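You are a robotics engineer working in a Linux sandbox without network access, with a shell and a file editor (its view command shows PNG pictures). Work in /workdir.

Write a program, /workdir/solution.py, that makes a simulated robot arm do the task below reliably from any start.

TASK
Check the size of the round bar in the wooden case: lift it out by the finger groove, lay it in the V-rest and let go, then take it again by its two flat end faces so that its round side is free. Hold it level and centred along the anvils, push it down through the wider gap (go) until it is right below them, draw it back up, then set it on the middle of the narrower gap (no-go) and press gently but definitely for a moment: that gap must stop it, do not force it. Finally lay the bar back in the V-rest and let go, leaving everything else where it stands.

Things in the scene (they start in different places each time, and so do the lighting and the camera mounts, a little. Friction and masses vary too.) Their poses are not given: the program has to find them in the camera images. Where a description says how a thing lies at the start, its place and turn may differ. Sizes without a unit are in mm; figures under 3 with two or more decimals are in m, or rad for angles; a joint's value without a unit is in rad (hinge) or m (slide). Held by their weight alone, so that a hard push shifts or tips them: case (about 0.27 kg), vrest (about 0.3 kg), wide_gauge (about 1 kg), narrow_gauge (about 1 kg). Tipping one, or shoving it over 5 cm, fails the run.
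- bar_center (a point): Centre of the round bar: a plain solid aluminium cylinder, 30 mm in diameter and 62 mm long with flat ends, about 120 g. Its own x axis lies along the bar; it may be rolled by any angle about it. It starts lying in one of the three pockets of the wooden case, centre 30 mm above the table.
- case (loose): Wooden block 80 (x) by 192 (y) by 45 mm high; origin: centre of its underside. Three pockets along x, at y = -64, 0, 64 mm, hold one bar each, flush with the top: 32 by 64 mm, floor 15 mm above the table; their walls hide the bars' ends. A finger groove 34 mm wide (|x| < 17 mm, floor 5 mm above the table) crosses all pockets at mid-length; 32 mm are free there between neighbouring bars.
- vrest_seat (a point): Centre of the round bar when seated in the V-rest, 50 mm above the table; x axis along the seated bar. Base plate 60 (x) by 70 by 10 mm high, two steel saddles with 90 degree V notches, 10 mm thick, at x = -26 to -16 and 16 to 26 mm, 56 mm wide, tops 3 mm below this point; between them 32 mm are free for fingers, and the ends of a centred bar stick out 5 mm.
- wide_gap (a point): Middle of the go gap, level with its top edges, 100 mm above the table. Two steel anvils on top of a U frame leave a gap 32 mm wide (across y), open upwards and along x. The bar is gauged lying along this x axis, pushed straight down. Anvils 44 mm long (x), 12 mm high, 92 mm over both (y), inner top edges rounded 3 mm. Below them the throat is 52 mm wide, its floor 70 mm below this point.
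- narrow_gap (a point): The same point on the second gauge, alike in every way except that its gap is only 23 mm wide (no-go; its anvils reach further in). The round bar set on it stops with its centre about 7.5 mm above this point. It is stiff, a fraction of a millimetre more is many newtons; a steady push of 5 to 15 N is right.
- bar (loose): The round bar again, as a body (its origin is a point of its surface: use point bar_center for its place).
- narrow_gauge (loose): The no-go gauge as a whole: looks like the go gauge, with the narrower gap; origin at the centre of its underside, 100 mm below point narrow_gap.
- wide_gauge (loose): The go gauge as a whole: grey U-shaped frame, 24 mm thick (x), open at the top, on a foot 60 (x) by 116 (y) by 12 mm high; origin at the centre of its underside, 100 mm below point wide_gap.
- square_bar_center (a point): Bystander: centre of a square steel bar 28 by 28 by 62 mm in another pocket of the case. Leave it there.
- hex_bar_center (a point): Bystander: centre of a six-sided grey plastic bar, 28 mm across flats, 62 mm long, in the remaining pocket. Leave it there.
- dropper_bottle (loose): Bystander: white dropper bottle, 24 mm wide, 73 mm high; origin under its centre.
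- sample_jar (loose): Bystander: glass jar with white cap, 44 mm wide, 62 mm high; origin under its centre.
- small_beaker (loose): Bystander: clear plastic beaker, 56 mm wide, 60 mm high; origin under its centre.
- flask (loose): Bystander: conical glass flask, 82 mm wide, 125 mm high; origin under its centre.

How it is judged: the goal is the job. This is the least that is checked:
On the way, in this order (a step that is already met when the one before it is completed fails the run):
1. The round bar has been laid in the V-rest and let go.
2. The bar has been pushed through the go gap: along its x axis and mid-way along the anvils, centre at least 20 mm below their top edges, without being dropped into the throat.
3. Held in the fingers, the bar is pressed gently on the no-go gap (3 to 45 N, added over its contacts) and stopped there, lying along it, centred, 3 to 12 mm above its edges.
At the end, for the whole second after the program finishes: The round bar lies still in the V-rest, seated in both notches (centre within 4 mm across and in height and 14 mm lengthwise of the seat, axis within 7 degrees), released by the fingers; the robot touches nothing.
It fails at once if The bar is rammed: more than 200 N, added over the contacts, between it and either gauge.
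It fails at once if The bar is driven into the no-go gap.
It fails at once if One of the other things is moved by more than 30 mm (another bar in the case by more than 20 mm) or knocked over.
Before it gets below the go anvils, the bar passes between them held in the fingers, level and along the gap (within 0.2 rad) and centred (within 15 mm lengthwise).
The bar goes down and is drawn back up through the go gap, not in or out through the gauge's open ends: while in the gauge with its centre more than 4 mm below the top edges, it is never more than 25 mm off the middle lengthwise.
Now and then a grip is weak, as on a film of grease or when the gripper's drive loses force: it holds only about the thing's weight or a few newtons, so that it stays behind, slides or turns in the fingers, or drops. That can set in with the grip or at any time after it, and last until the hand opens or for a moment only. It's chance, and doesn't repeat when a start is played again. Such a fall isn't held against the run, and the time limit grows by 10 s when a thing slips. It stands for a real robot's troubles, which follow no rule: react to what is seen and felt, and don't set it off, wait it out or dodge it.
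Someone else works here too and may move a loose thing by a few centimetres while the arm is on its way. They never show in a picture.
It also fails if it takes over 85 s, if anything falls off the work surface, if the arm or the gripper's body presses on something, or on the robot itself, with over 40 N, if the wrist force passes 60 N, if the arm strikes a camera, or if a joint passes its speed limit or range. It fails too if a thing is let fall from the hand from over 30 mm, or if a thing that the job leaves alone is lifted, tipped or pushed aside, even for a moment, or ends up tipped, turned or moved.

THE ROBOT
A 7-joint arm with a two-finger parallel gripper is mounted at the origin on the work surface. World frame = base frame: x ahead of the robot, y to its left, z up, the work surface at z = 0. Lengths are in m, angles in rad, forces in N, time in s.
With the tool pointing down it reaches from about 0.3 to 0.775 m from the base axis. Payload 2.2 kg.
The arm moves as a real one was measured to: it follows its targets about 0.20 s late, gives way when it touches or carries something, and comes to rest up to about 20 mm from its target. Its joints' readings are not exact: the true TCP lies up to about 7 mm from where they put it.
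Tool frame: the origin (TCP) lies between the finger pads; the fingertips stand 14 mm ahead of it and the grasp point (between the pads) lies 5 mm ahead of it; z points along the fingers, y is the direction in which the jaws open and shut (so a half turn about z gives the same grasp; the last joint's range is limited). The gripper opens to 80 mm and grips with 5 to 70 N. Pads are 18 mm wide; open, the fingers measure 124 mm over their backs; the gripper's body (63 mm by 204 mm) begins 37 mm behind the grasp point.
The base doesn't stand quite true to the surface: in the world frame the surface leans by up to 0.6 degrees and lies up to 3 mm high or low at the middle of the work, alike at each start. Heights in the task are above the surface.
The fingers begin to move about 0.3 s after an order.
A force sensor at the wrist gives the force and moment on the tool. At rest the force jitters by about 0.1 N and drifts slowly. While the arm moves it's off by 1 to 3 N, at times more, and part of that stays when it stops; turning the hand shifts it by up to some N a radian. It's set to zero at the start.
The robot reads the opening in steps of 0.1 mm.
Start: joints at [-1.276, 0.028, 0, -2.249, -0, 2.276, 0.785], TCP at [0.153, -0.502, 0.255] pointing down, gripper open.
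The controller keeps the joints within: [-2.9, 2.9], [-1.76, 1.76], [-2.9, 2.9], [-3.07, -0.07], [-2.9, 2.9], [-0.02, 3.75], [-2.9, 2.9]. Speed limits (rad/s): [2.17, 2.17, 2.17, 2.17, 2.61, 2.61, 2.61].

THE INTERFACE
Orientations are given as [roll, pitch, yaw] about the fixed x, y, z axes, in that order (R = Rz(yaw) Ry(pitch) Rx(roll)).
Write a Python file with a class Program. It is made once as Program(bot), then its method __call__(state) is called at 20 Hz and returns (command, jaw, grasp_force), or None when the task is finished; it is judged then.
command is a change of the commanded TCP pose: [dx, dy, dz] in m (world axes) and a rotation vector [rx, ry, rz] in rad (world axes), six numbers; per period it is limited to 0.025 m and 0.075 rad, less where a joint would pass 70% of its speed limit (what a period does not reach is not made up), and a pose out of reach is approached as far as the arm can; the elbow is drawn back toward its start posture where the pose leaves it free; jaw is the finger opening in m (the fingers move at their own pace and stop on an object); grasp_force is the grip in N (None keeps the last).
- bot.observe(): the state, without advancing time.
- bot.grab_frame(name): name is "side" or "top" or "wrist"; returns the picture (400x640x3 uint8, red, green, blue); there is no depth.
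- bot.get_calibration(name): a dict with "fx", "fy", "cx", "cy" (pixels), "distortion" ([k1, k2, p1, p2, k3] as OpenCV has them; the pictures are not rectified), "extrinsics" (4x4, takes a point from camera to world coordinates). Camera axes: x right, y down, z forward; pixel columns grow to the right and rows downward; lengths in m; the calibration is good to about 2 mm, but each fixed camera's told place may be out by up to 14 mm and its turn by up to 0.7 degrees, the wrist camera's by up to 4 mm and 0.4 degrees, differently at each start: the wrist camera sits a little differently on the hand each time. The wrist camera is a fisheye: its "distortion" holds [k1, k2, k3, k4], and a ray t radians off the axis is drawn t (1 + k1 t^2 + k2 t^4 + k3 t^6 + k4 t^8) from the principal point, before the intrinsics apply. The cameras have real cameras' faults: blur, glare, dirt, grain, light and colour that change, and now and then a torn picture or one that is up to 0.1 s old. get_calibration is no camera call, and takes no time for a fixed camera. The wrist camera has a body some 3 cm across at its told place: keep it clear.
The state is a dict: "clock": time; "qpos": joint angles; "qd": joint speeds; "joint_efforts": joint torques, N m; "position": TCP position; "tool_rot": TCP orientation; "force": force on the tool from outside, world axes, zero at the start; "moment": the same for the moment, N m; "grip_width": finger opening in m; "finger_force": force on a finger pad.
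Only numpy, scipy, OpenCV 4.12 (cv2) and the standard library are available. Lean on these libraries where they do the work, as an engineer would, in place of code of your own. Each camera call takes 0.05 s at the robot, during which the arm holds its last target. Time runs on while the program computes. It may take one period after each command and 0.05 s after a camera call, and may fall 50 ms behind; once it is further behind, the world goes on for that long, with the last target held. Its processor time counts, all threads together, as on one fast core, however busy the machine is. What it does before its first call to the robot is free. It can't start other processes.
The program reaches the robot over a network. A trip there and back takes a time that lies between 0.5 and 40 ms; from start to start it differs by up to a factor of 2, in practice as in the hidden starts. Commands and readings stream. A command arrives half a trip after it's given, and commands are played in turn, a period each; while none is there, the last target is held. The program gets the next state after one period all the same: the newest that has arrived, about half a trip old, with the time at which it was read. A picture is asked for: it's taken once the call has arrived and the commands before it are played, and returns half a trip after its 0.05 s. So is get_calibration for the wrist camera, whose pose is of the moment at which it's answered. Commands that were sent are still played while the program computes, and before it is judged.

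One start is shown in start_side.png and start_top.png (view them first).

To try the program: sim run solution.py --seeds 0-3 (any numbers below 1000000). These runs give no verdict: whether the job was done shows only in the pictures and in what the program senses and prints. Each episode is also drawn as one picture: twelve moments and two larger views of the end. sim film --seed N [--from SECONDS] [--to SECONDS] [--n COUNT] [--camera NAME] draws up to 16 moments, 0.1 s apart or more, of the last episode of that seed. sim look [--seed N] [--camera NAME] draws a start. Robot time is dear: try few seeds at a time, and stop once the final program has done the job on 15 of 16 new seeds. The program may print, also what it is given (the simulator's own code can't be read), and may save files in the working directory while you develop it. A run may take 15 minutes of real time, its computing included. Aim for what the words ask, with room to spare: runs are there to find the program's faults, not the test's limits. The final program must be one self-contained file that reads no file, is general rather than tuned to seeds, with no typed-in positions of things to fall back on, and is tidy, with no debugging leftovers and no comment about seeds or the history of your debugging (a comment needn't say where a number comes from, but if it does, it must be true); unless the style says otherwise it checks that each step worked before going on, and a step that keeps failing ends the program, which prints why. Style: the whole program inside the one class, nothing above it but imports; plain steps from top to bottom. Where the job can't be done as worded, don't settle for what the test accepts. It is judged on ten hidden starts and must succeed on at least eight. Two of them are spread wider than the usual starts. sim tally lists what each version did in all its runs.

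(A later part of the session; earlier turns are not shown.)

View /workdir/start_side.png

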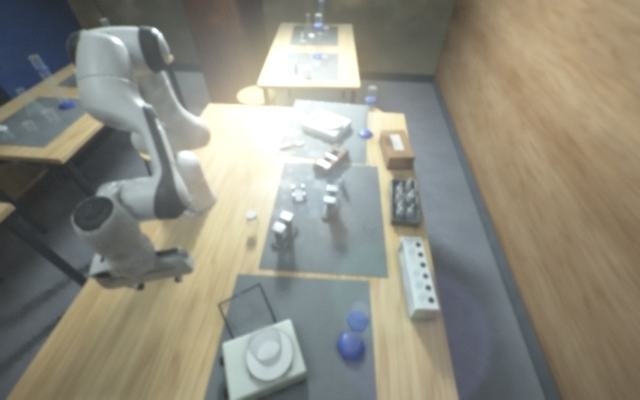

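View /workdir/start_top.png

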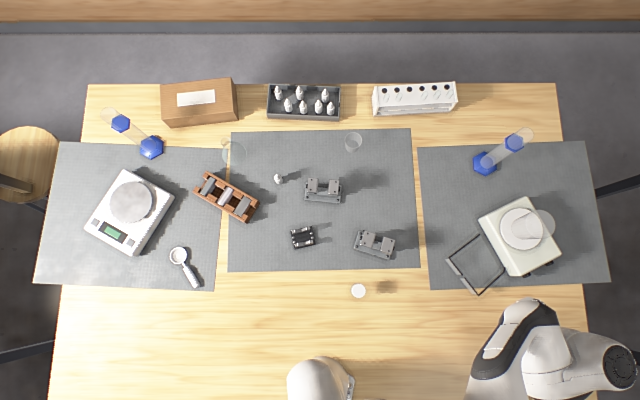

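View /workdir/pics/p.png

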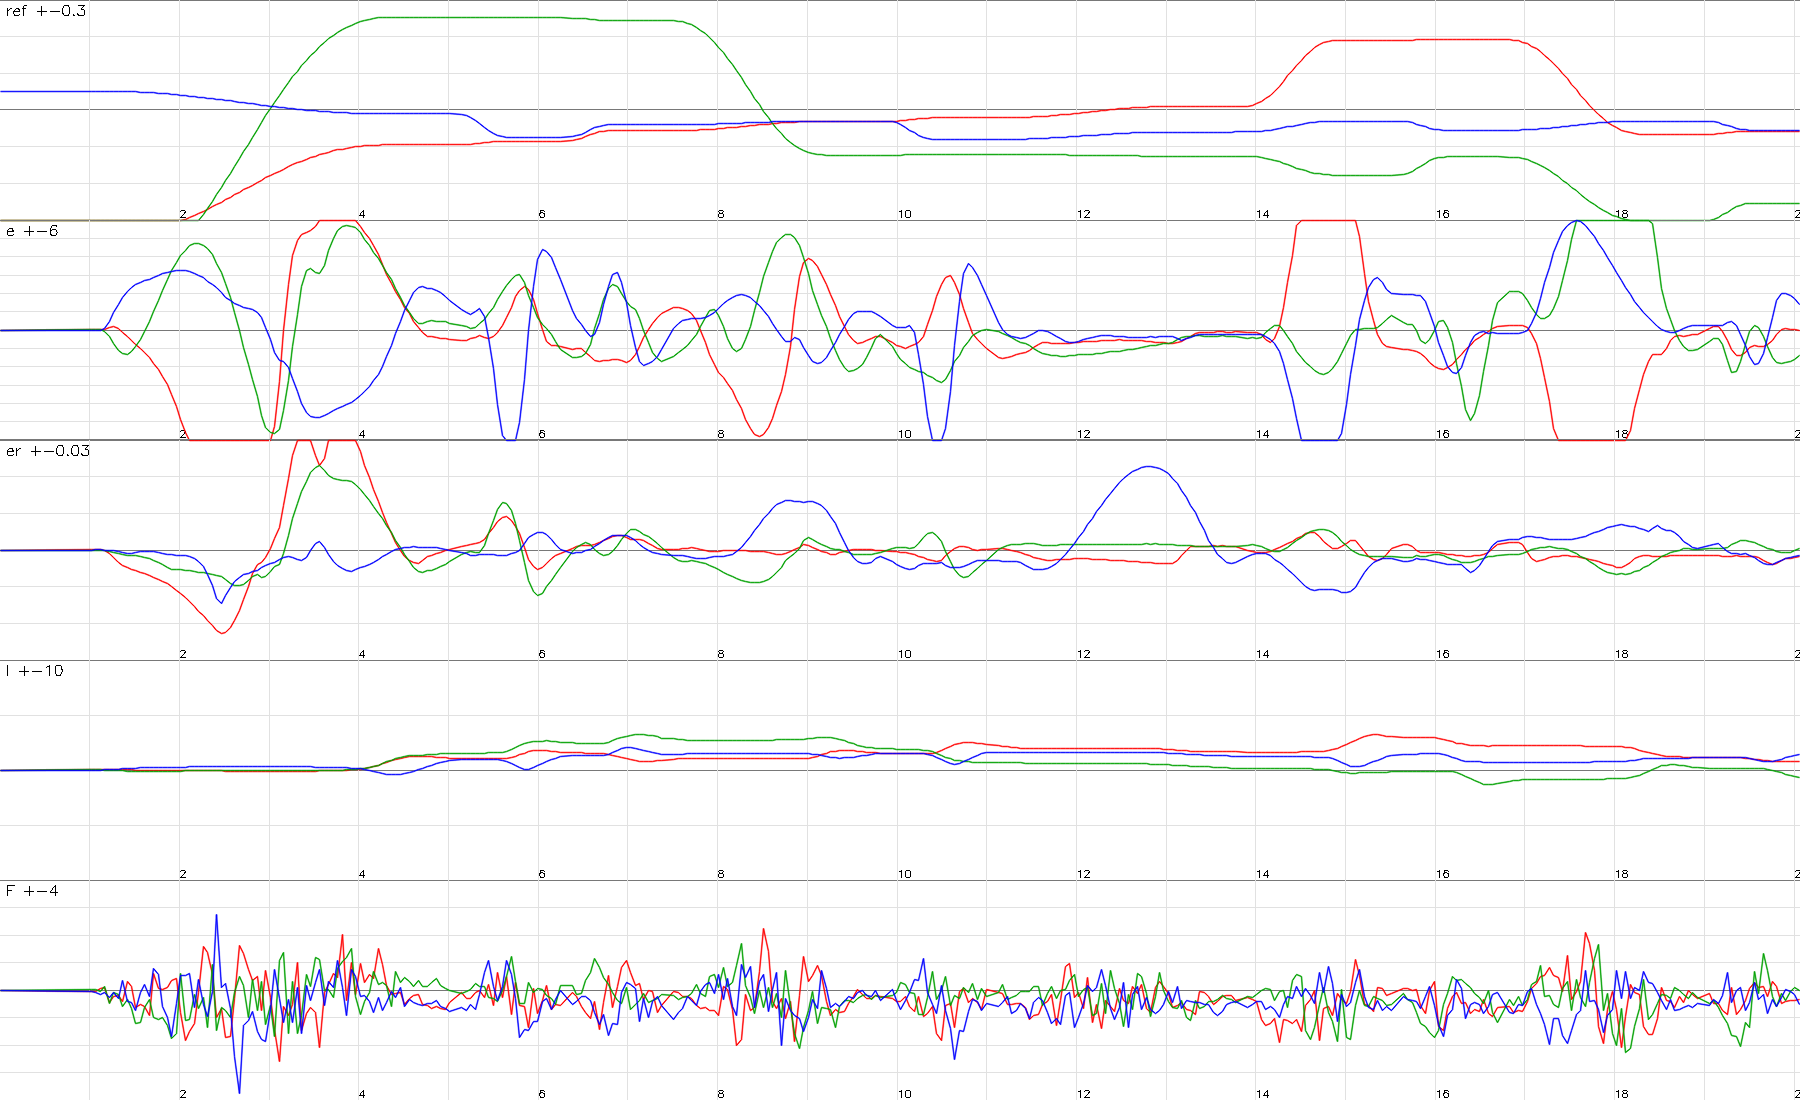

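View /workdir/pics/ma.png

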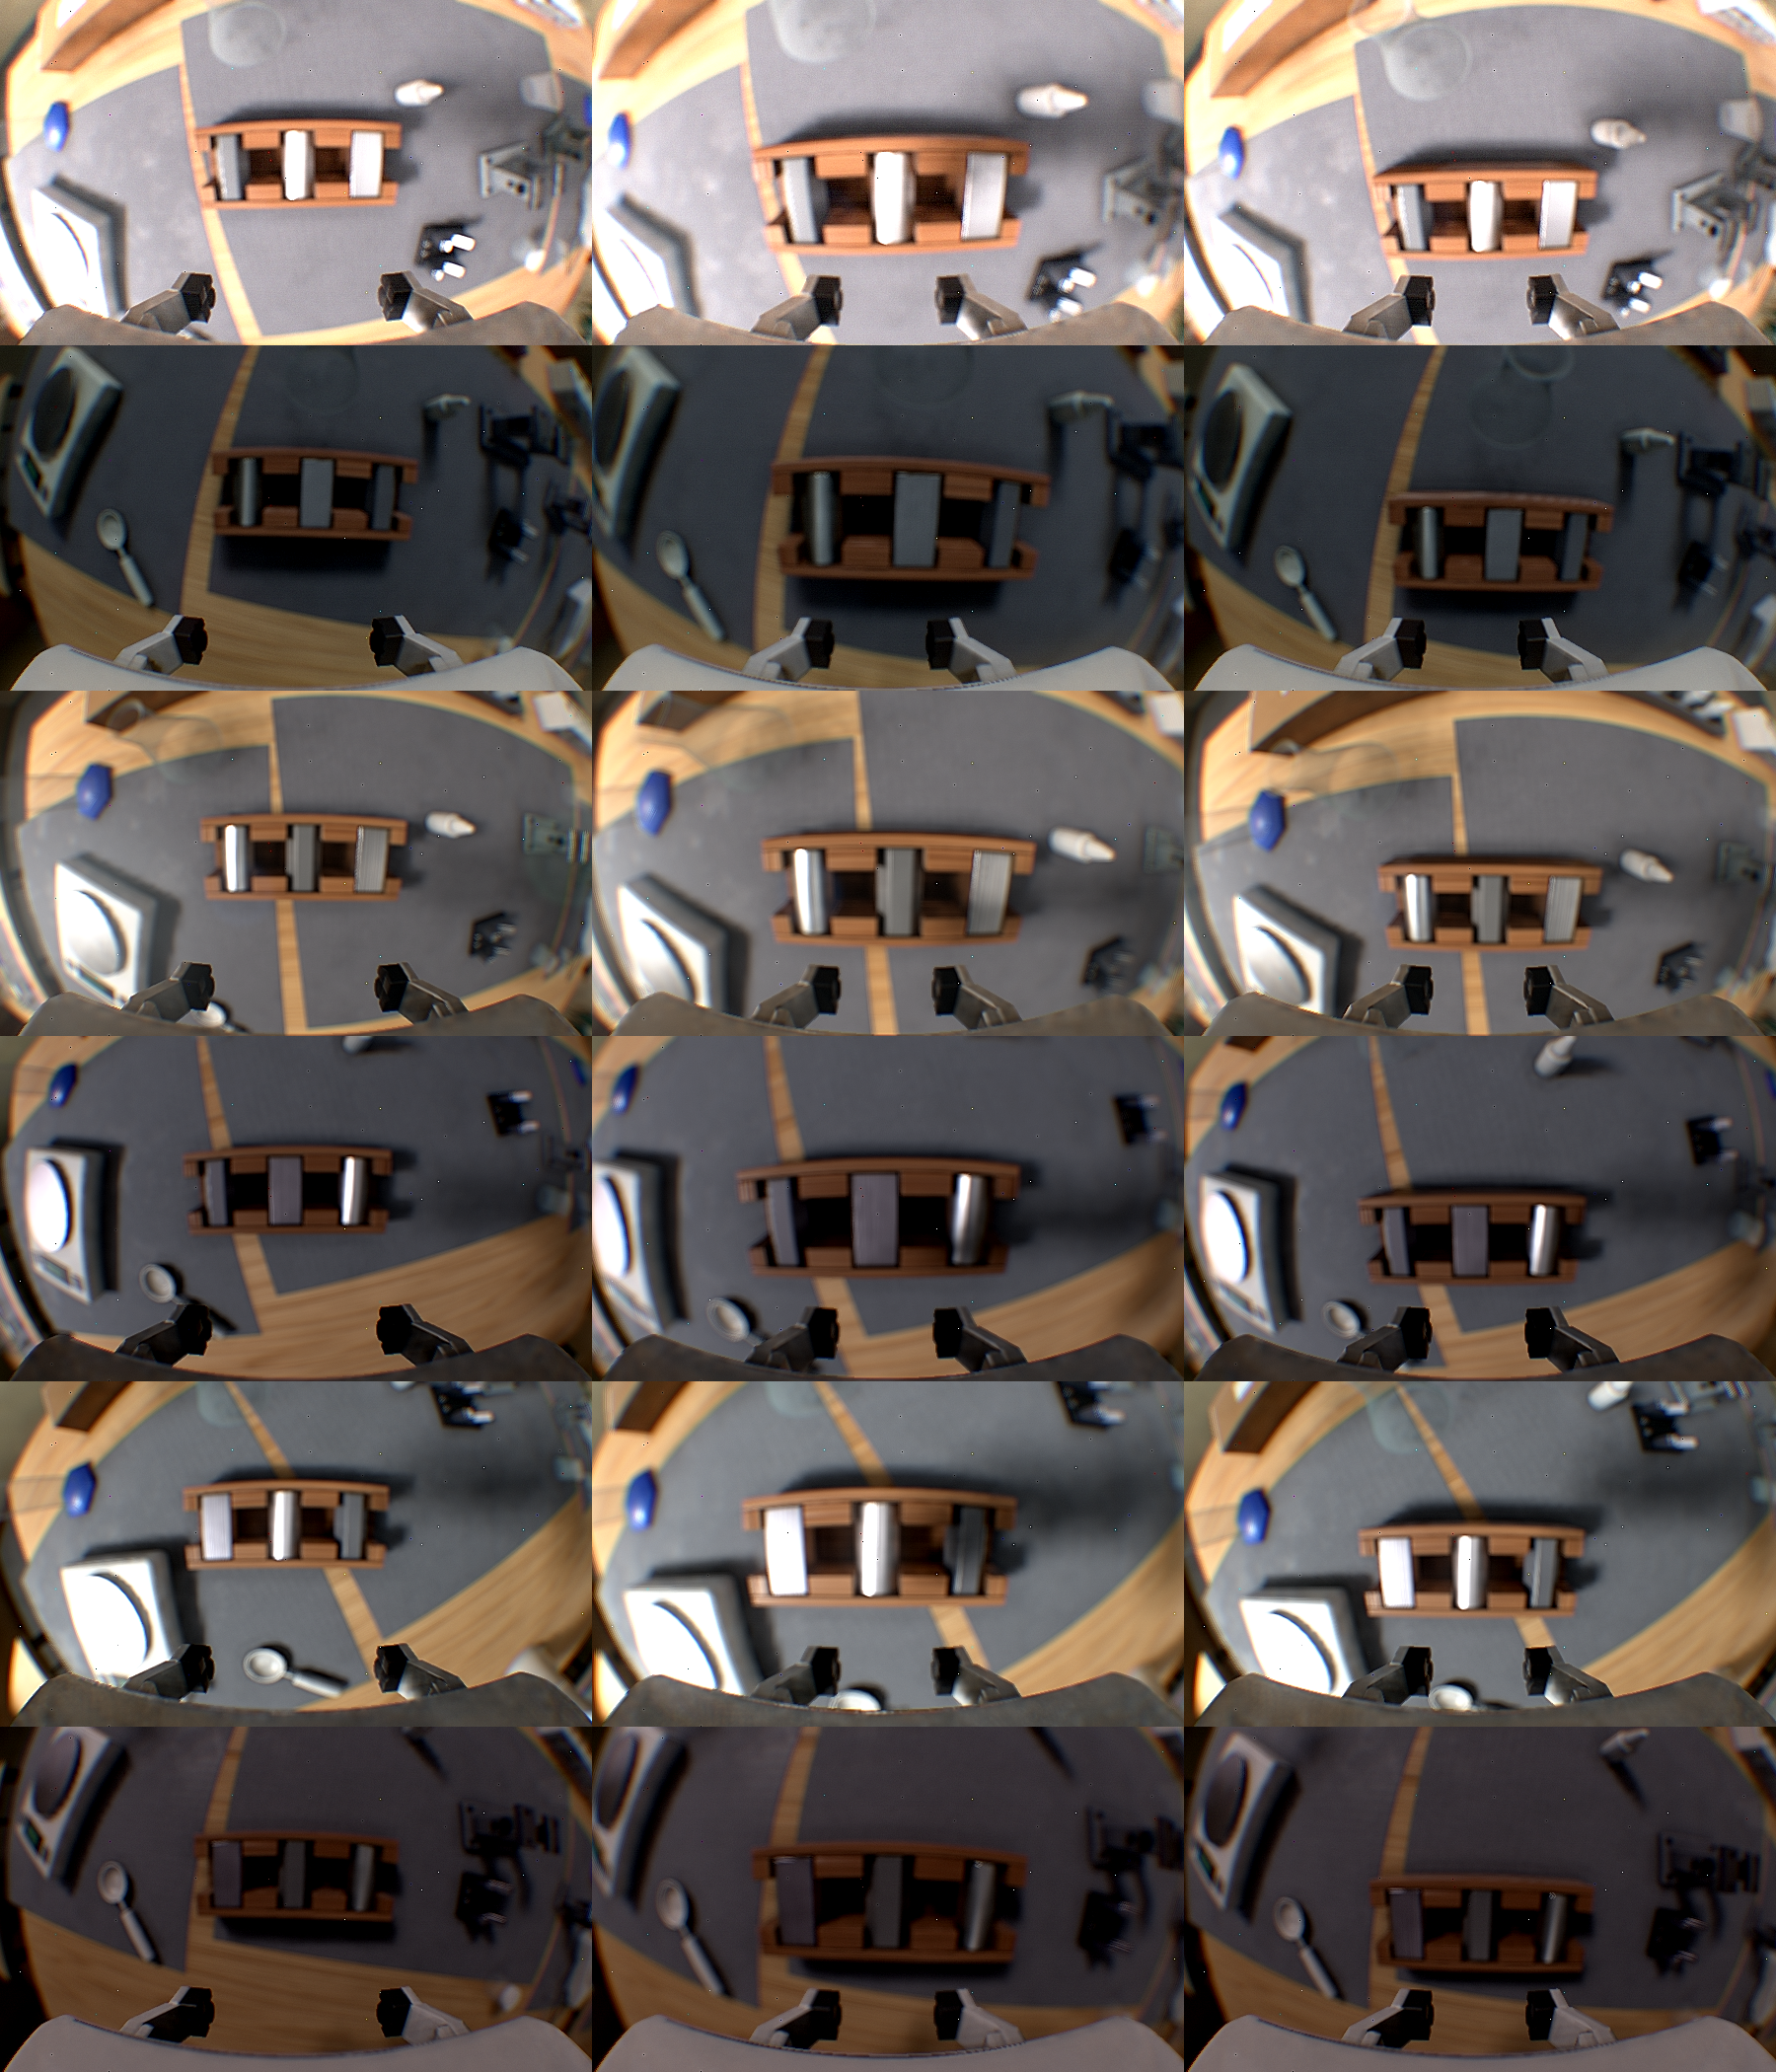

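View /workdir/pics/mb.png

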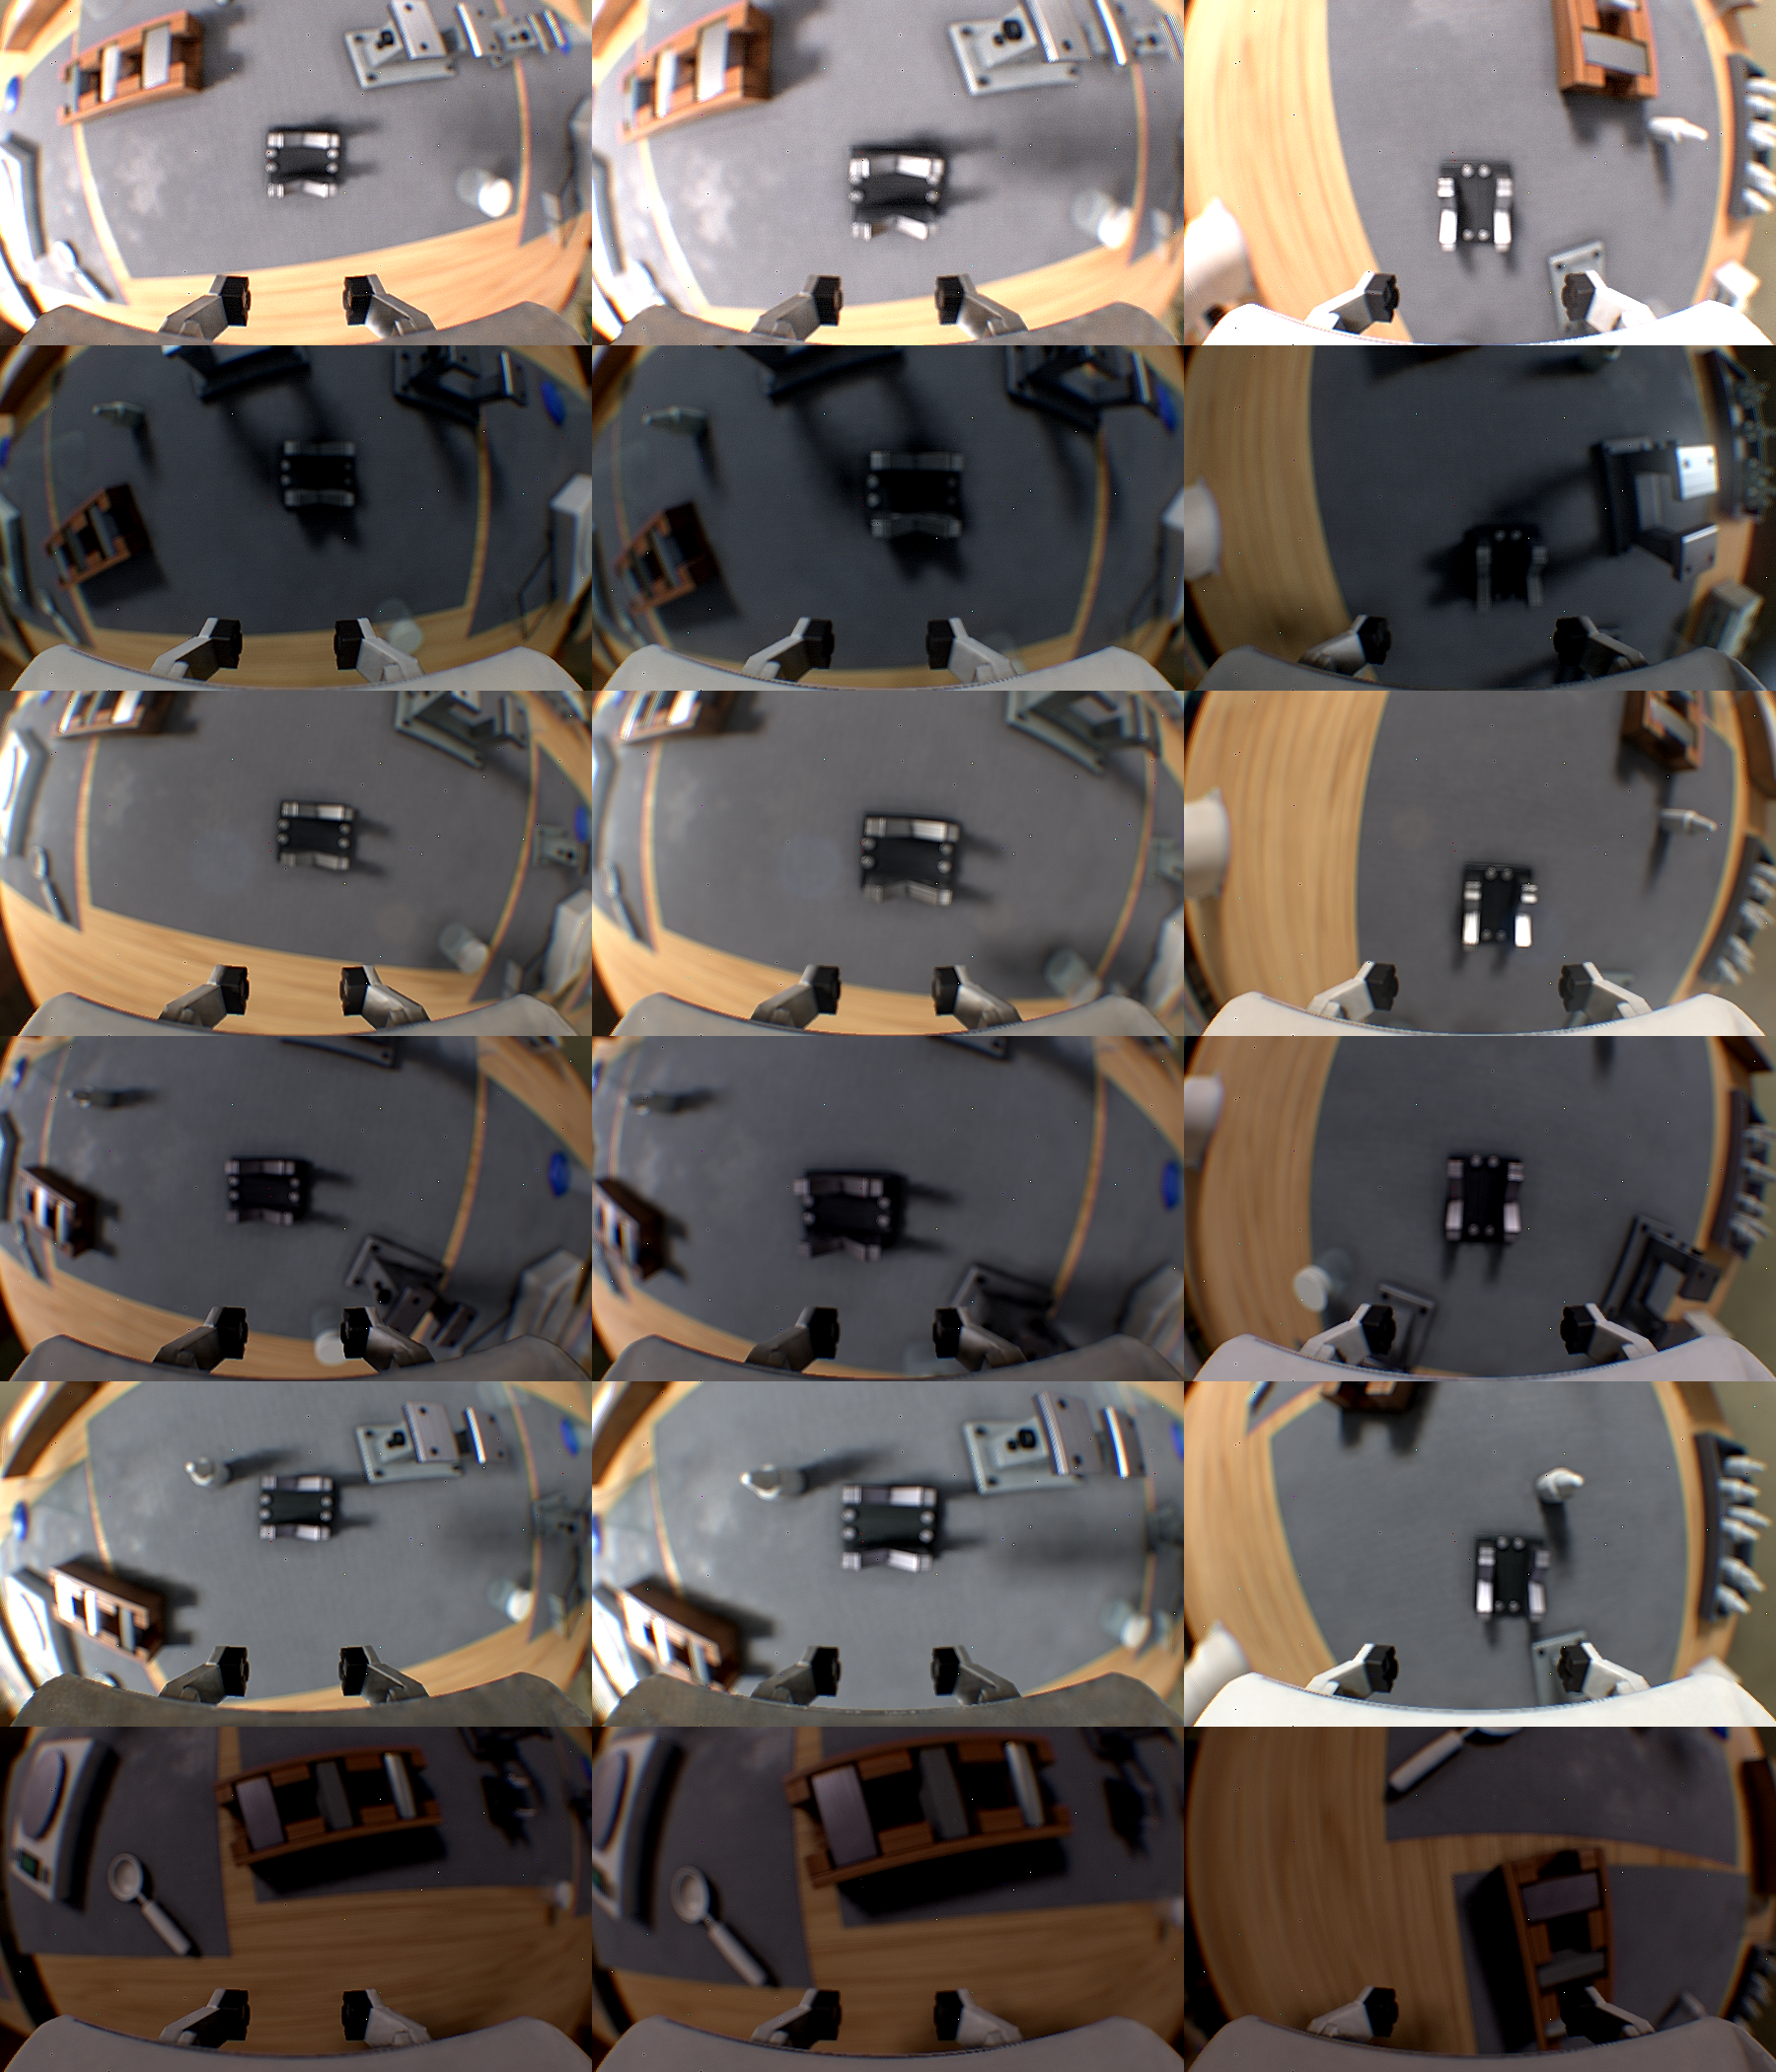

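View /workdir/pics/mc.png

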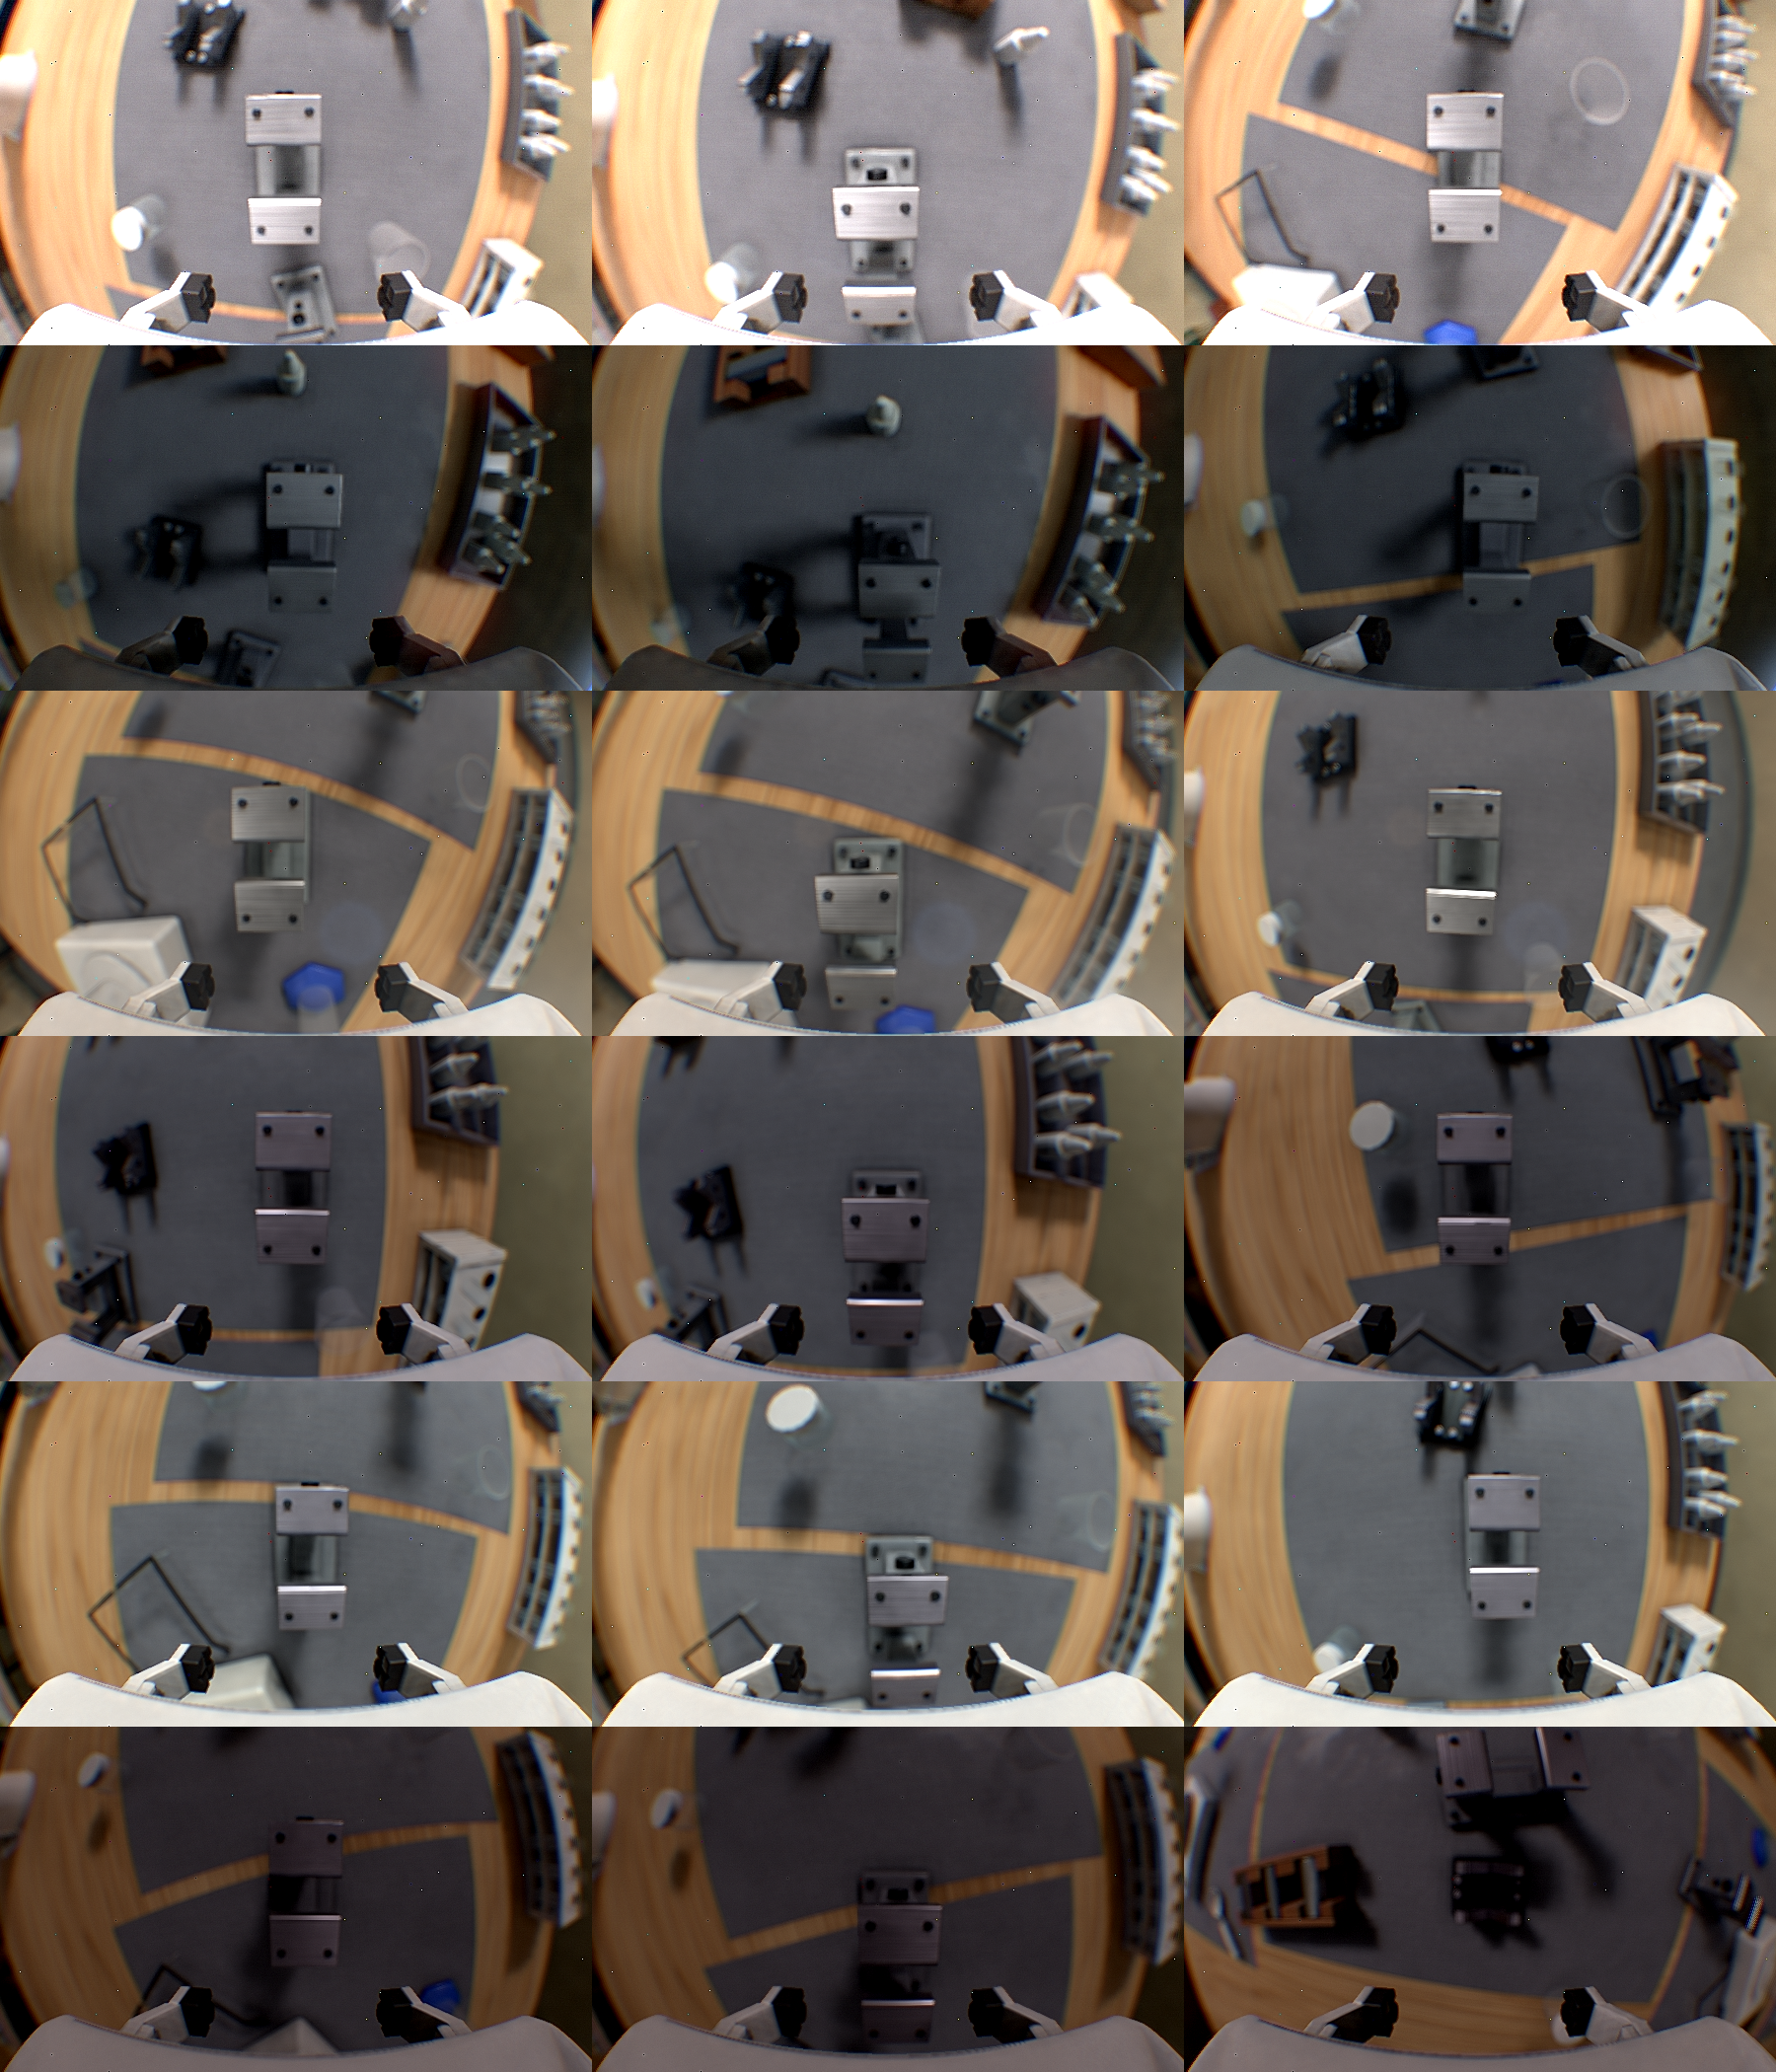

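```bash
cd /workdir; cat > dev/v3.py <<'E'
import pickle,numpy as np,cv2
from scipy.spatial.transform import Rotation as Ro
T=[]
for s in range(12):
    fr=pickle.load(open(f'data/s{s}.pkl','rb'));n,im,c,st=fr[3]
    H=np.eye(4);H[:3,:3]=Ro.from_euler('xyz',st['tool_rot']).as_matrix();H[:3,3]=st['position'];X=np.linalg.inv(c['extrinsics'])@H
    K=np.array([[c['fx'],0,c['cx']],[0,c['fy'],c['cy']],[0,0,1]])
    im=(255*(im/255.)**.6).astype('u1')[...,::-1]
    o=cv2.resize(im[260:345,165:475],None,fx=3,fy=3,interpolation=cv2.INTER_CUBIC)
    for sg in (1,-1):
        P=np.array([[9,40*sg,-4],[9,40*sg,14],[-9,40*sg,14],[-9,40*sg,-4]])*1e-3
        uv=cv2.fisheye.projectPoints((P@X[:3,:3].T+X[:3,3])[None],np.zeros(3),np.zeros(3),K,np.array(c['distortion']))[0][0]
        cv2.polylines(o,[((uv-[165,260])*3+1).astype('i4')],1,(0,255,0))
    T.append(o)
cv2.imwrite('pics/p.png',np.vstack([np.hstack(T[i:i+2]) for i in range(0,12,2)]))
F=[pickle.load(open(f'data/w{s}.pkl','rb'))[0] for s in range(6)]
z=lambda im,x,y:cv2.resize(im[y:y+170,x:x+150,::-1],None,fx=4,fy=4,interpolation=cv2.INTER_CUBIC)
cv2.imwrite('pics/p2.png',np.vstack([np.hstack([z(F[4][6][1],245,70),z(F[2][6][1],260,90),z(F[4][8][1],260,90)]),np.hstack([z(F[4][9][1],260,150),z(F[4][3][1],150,250-20),z(F[0][3][1],170,230)])]))
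E
python3 dev/v3.py
```

View /workdir/pics/p.png

View /workdir/pics/p2.png

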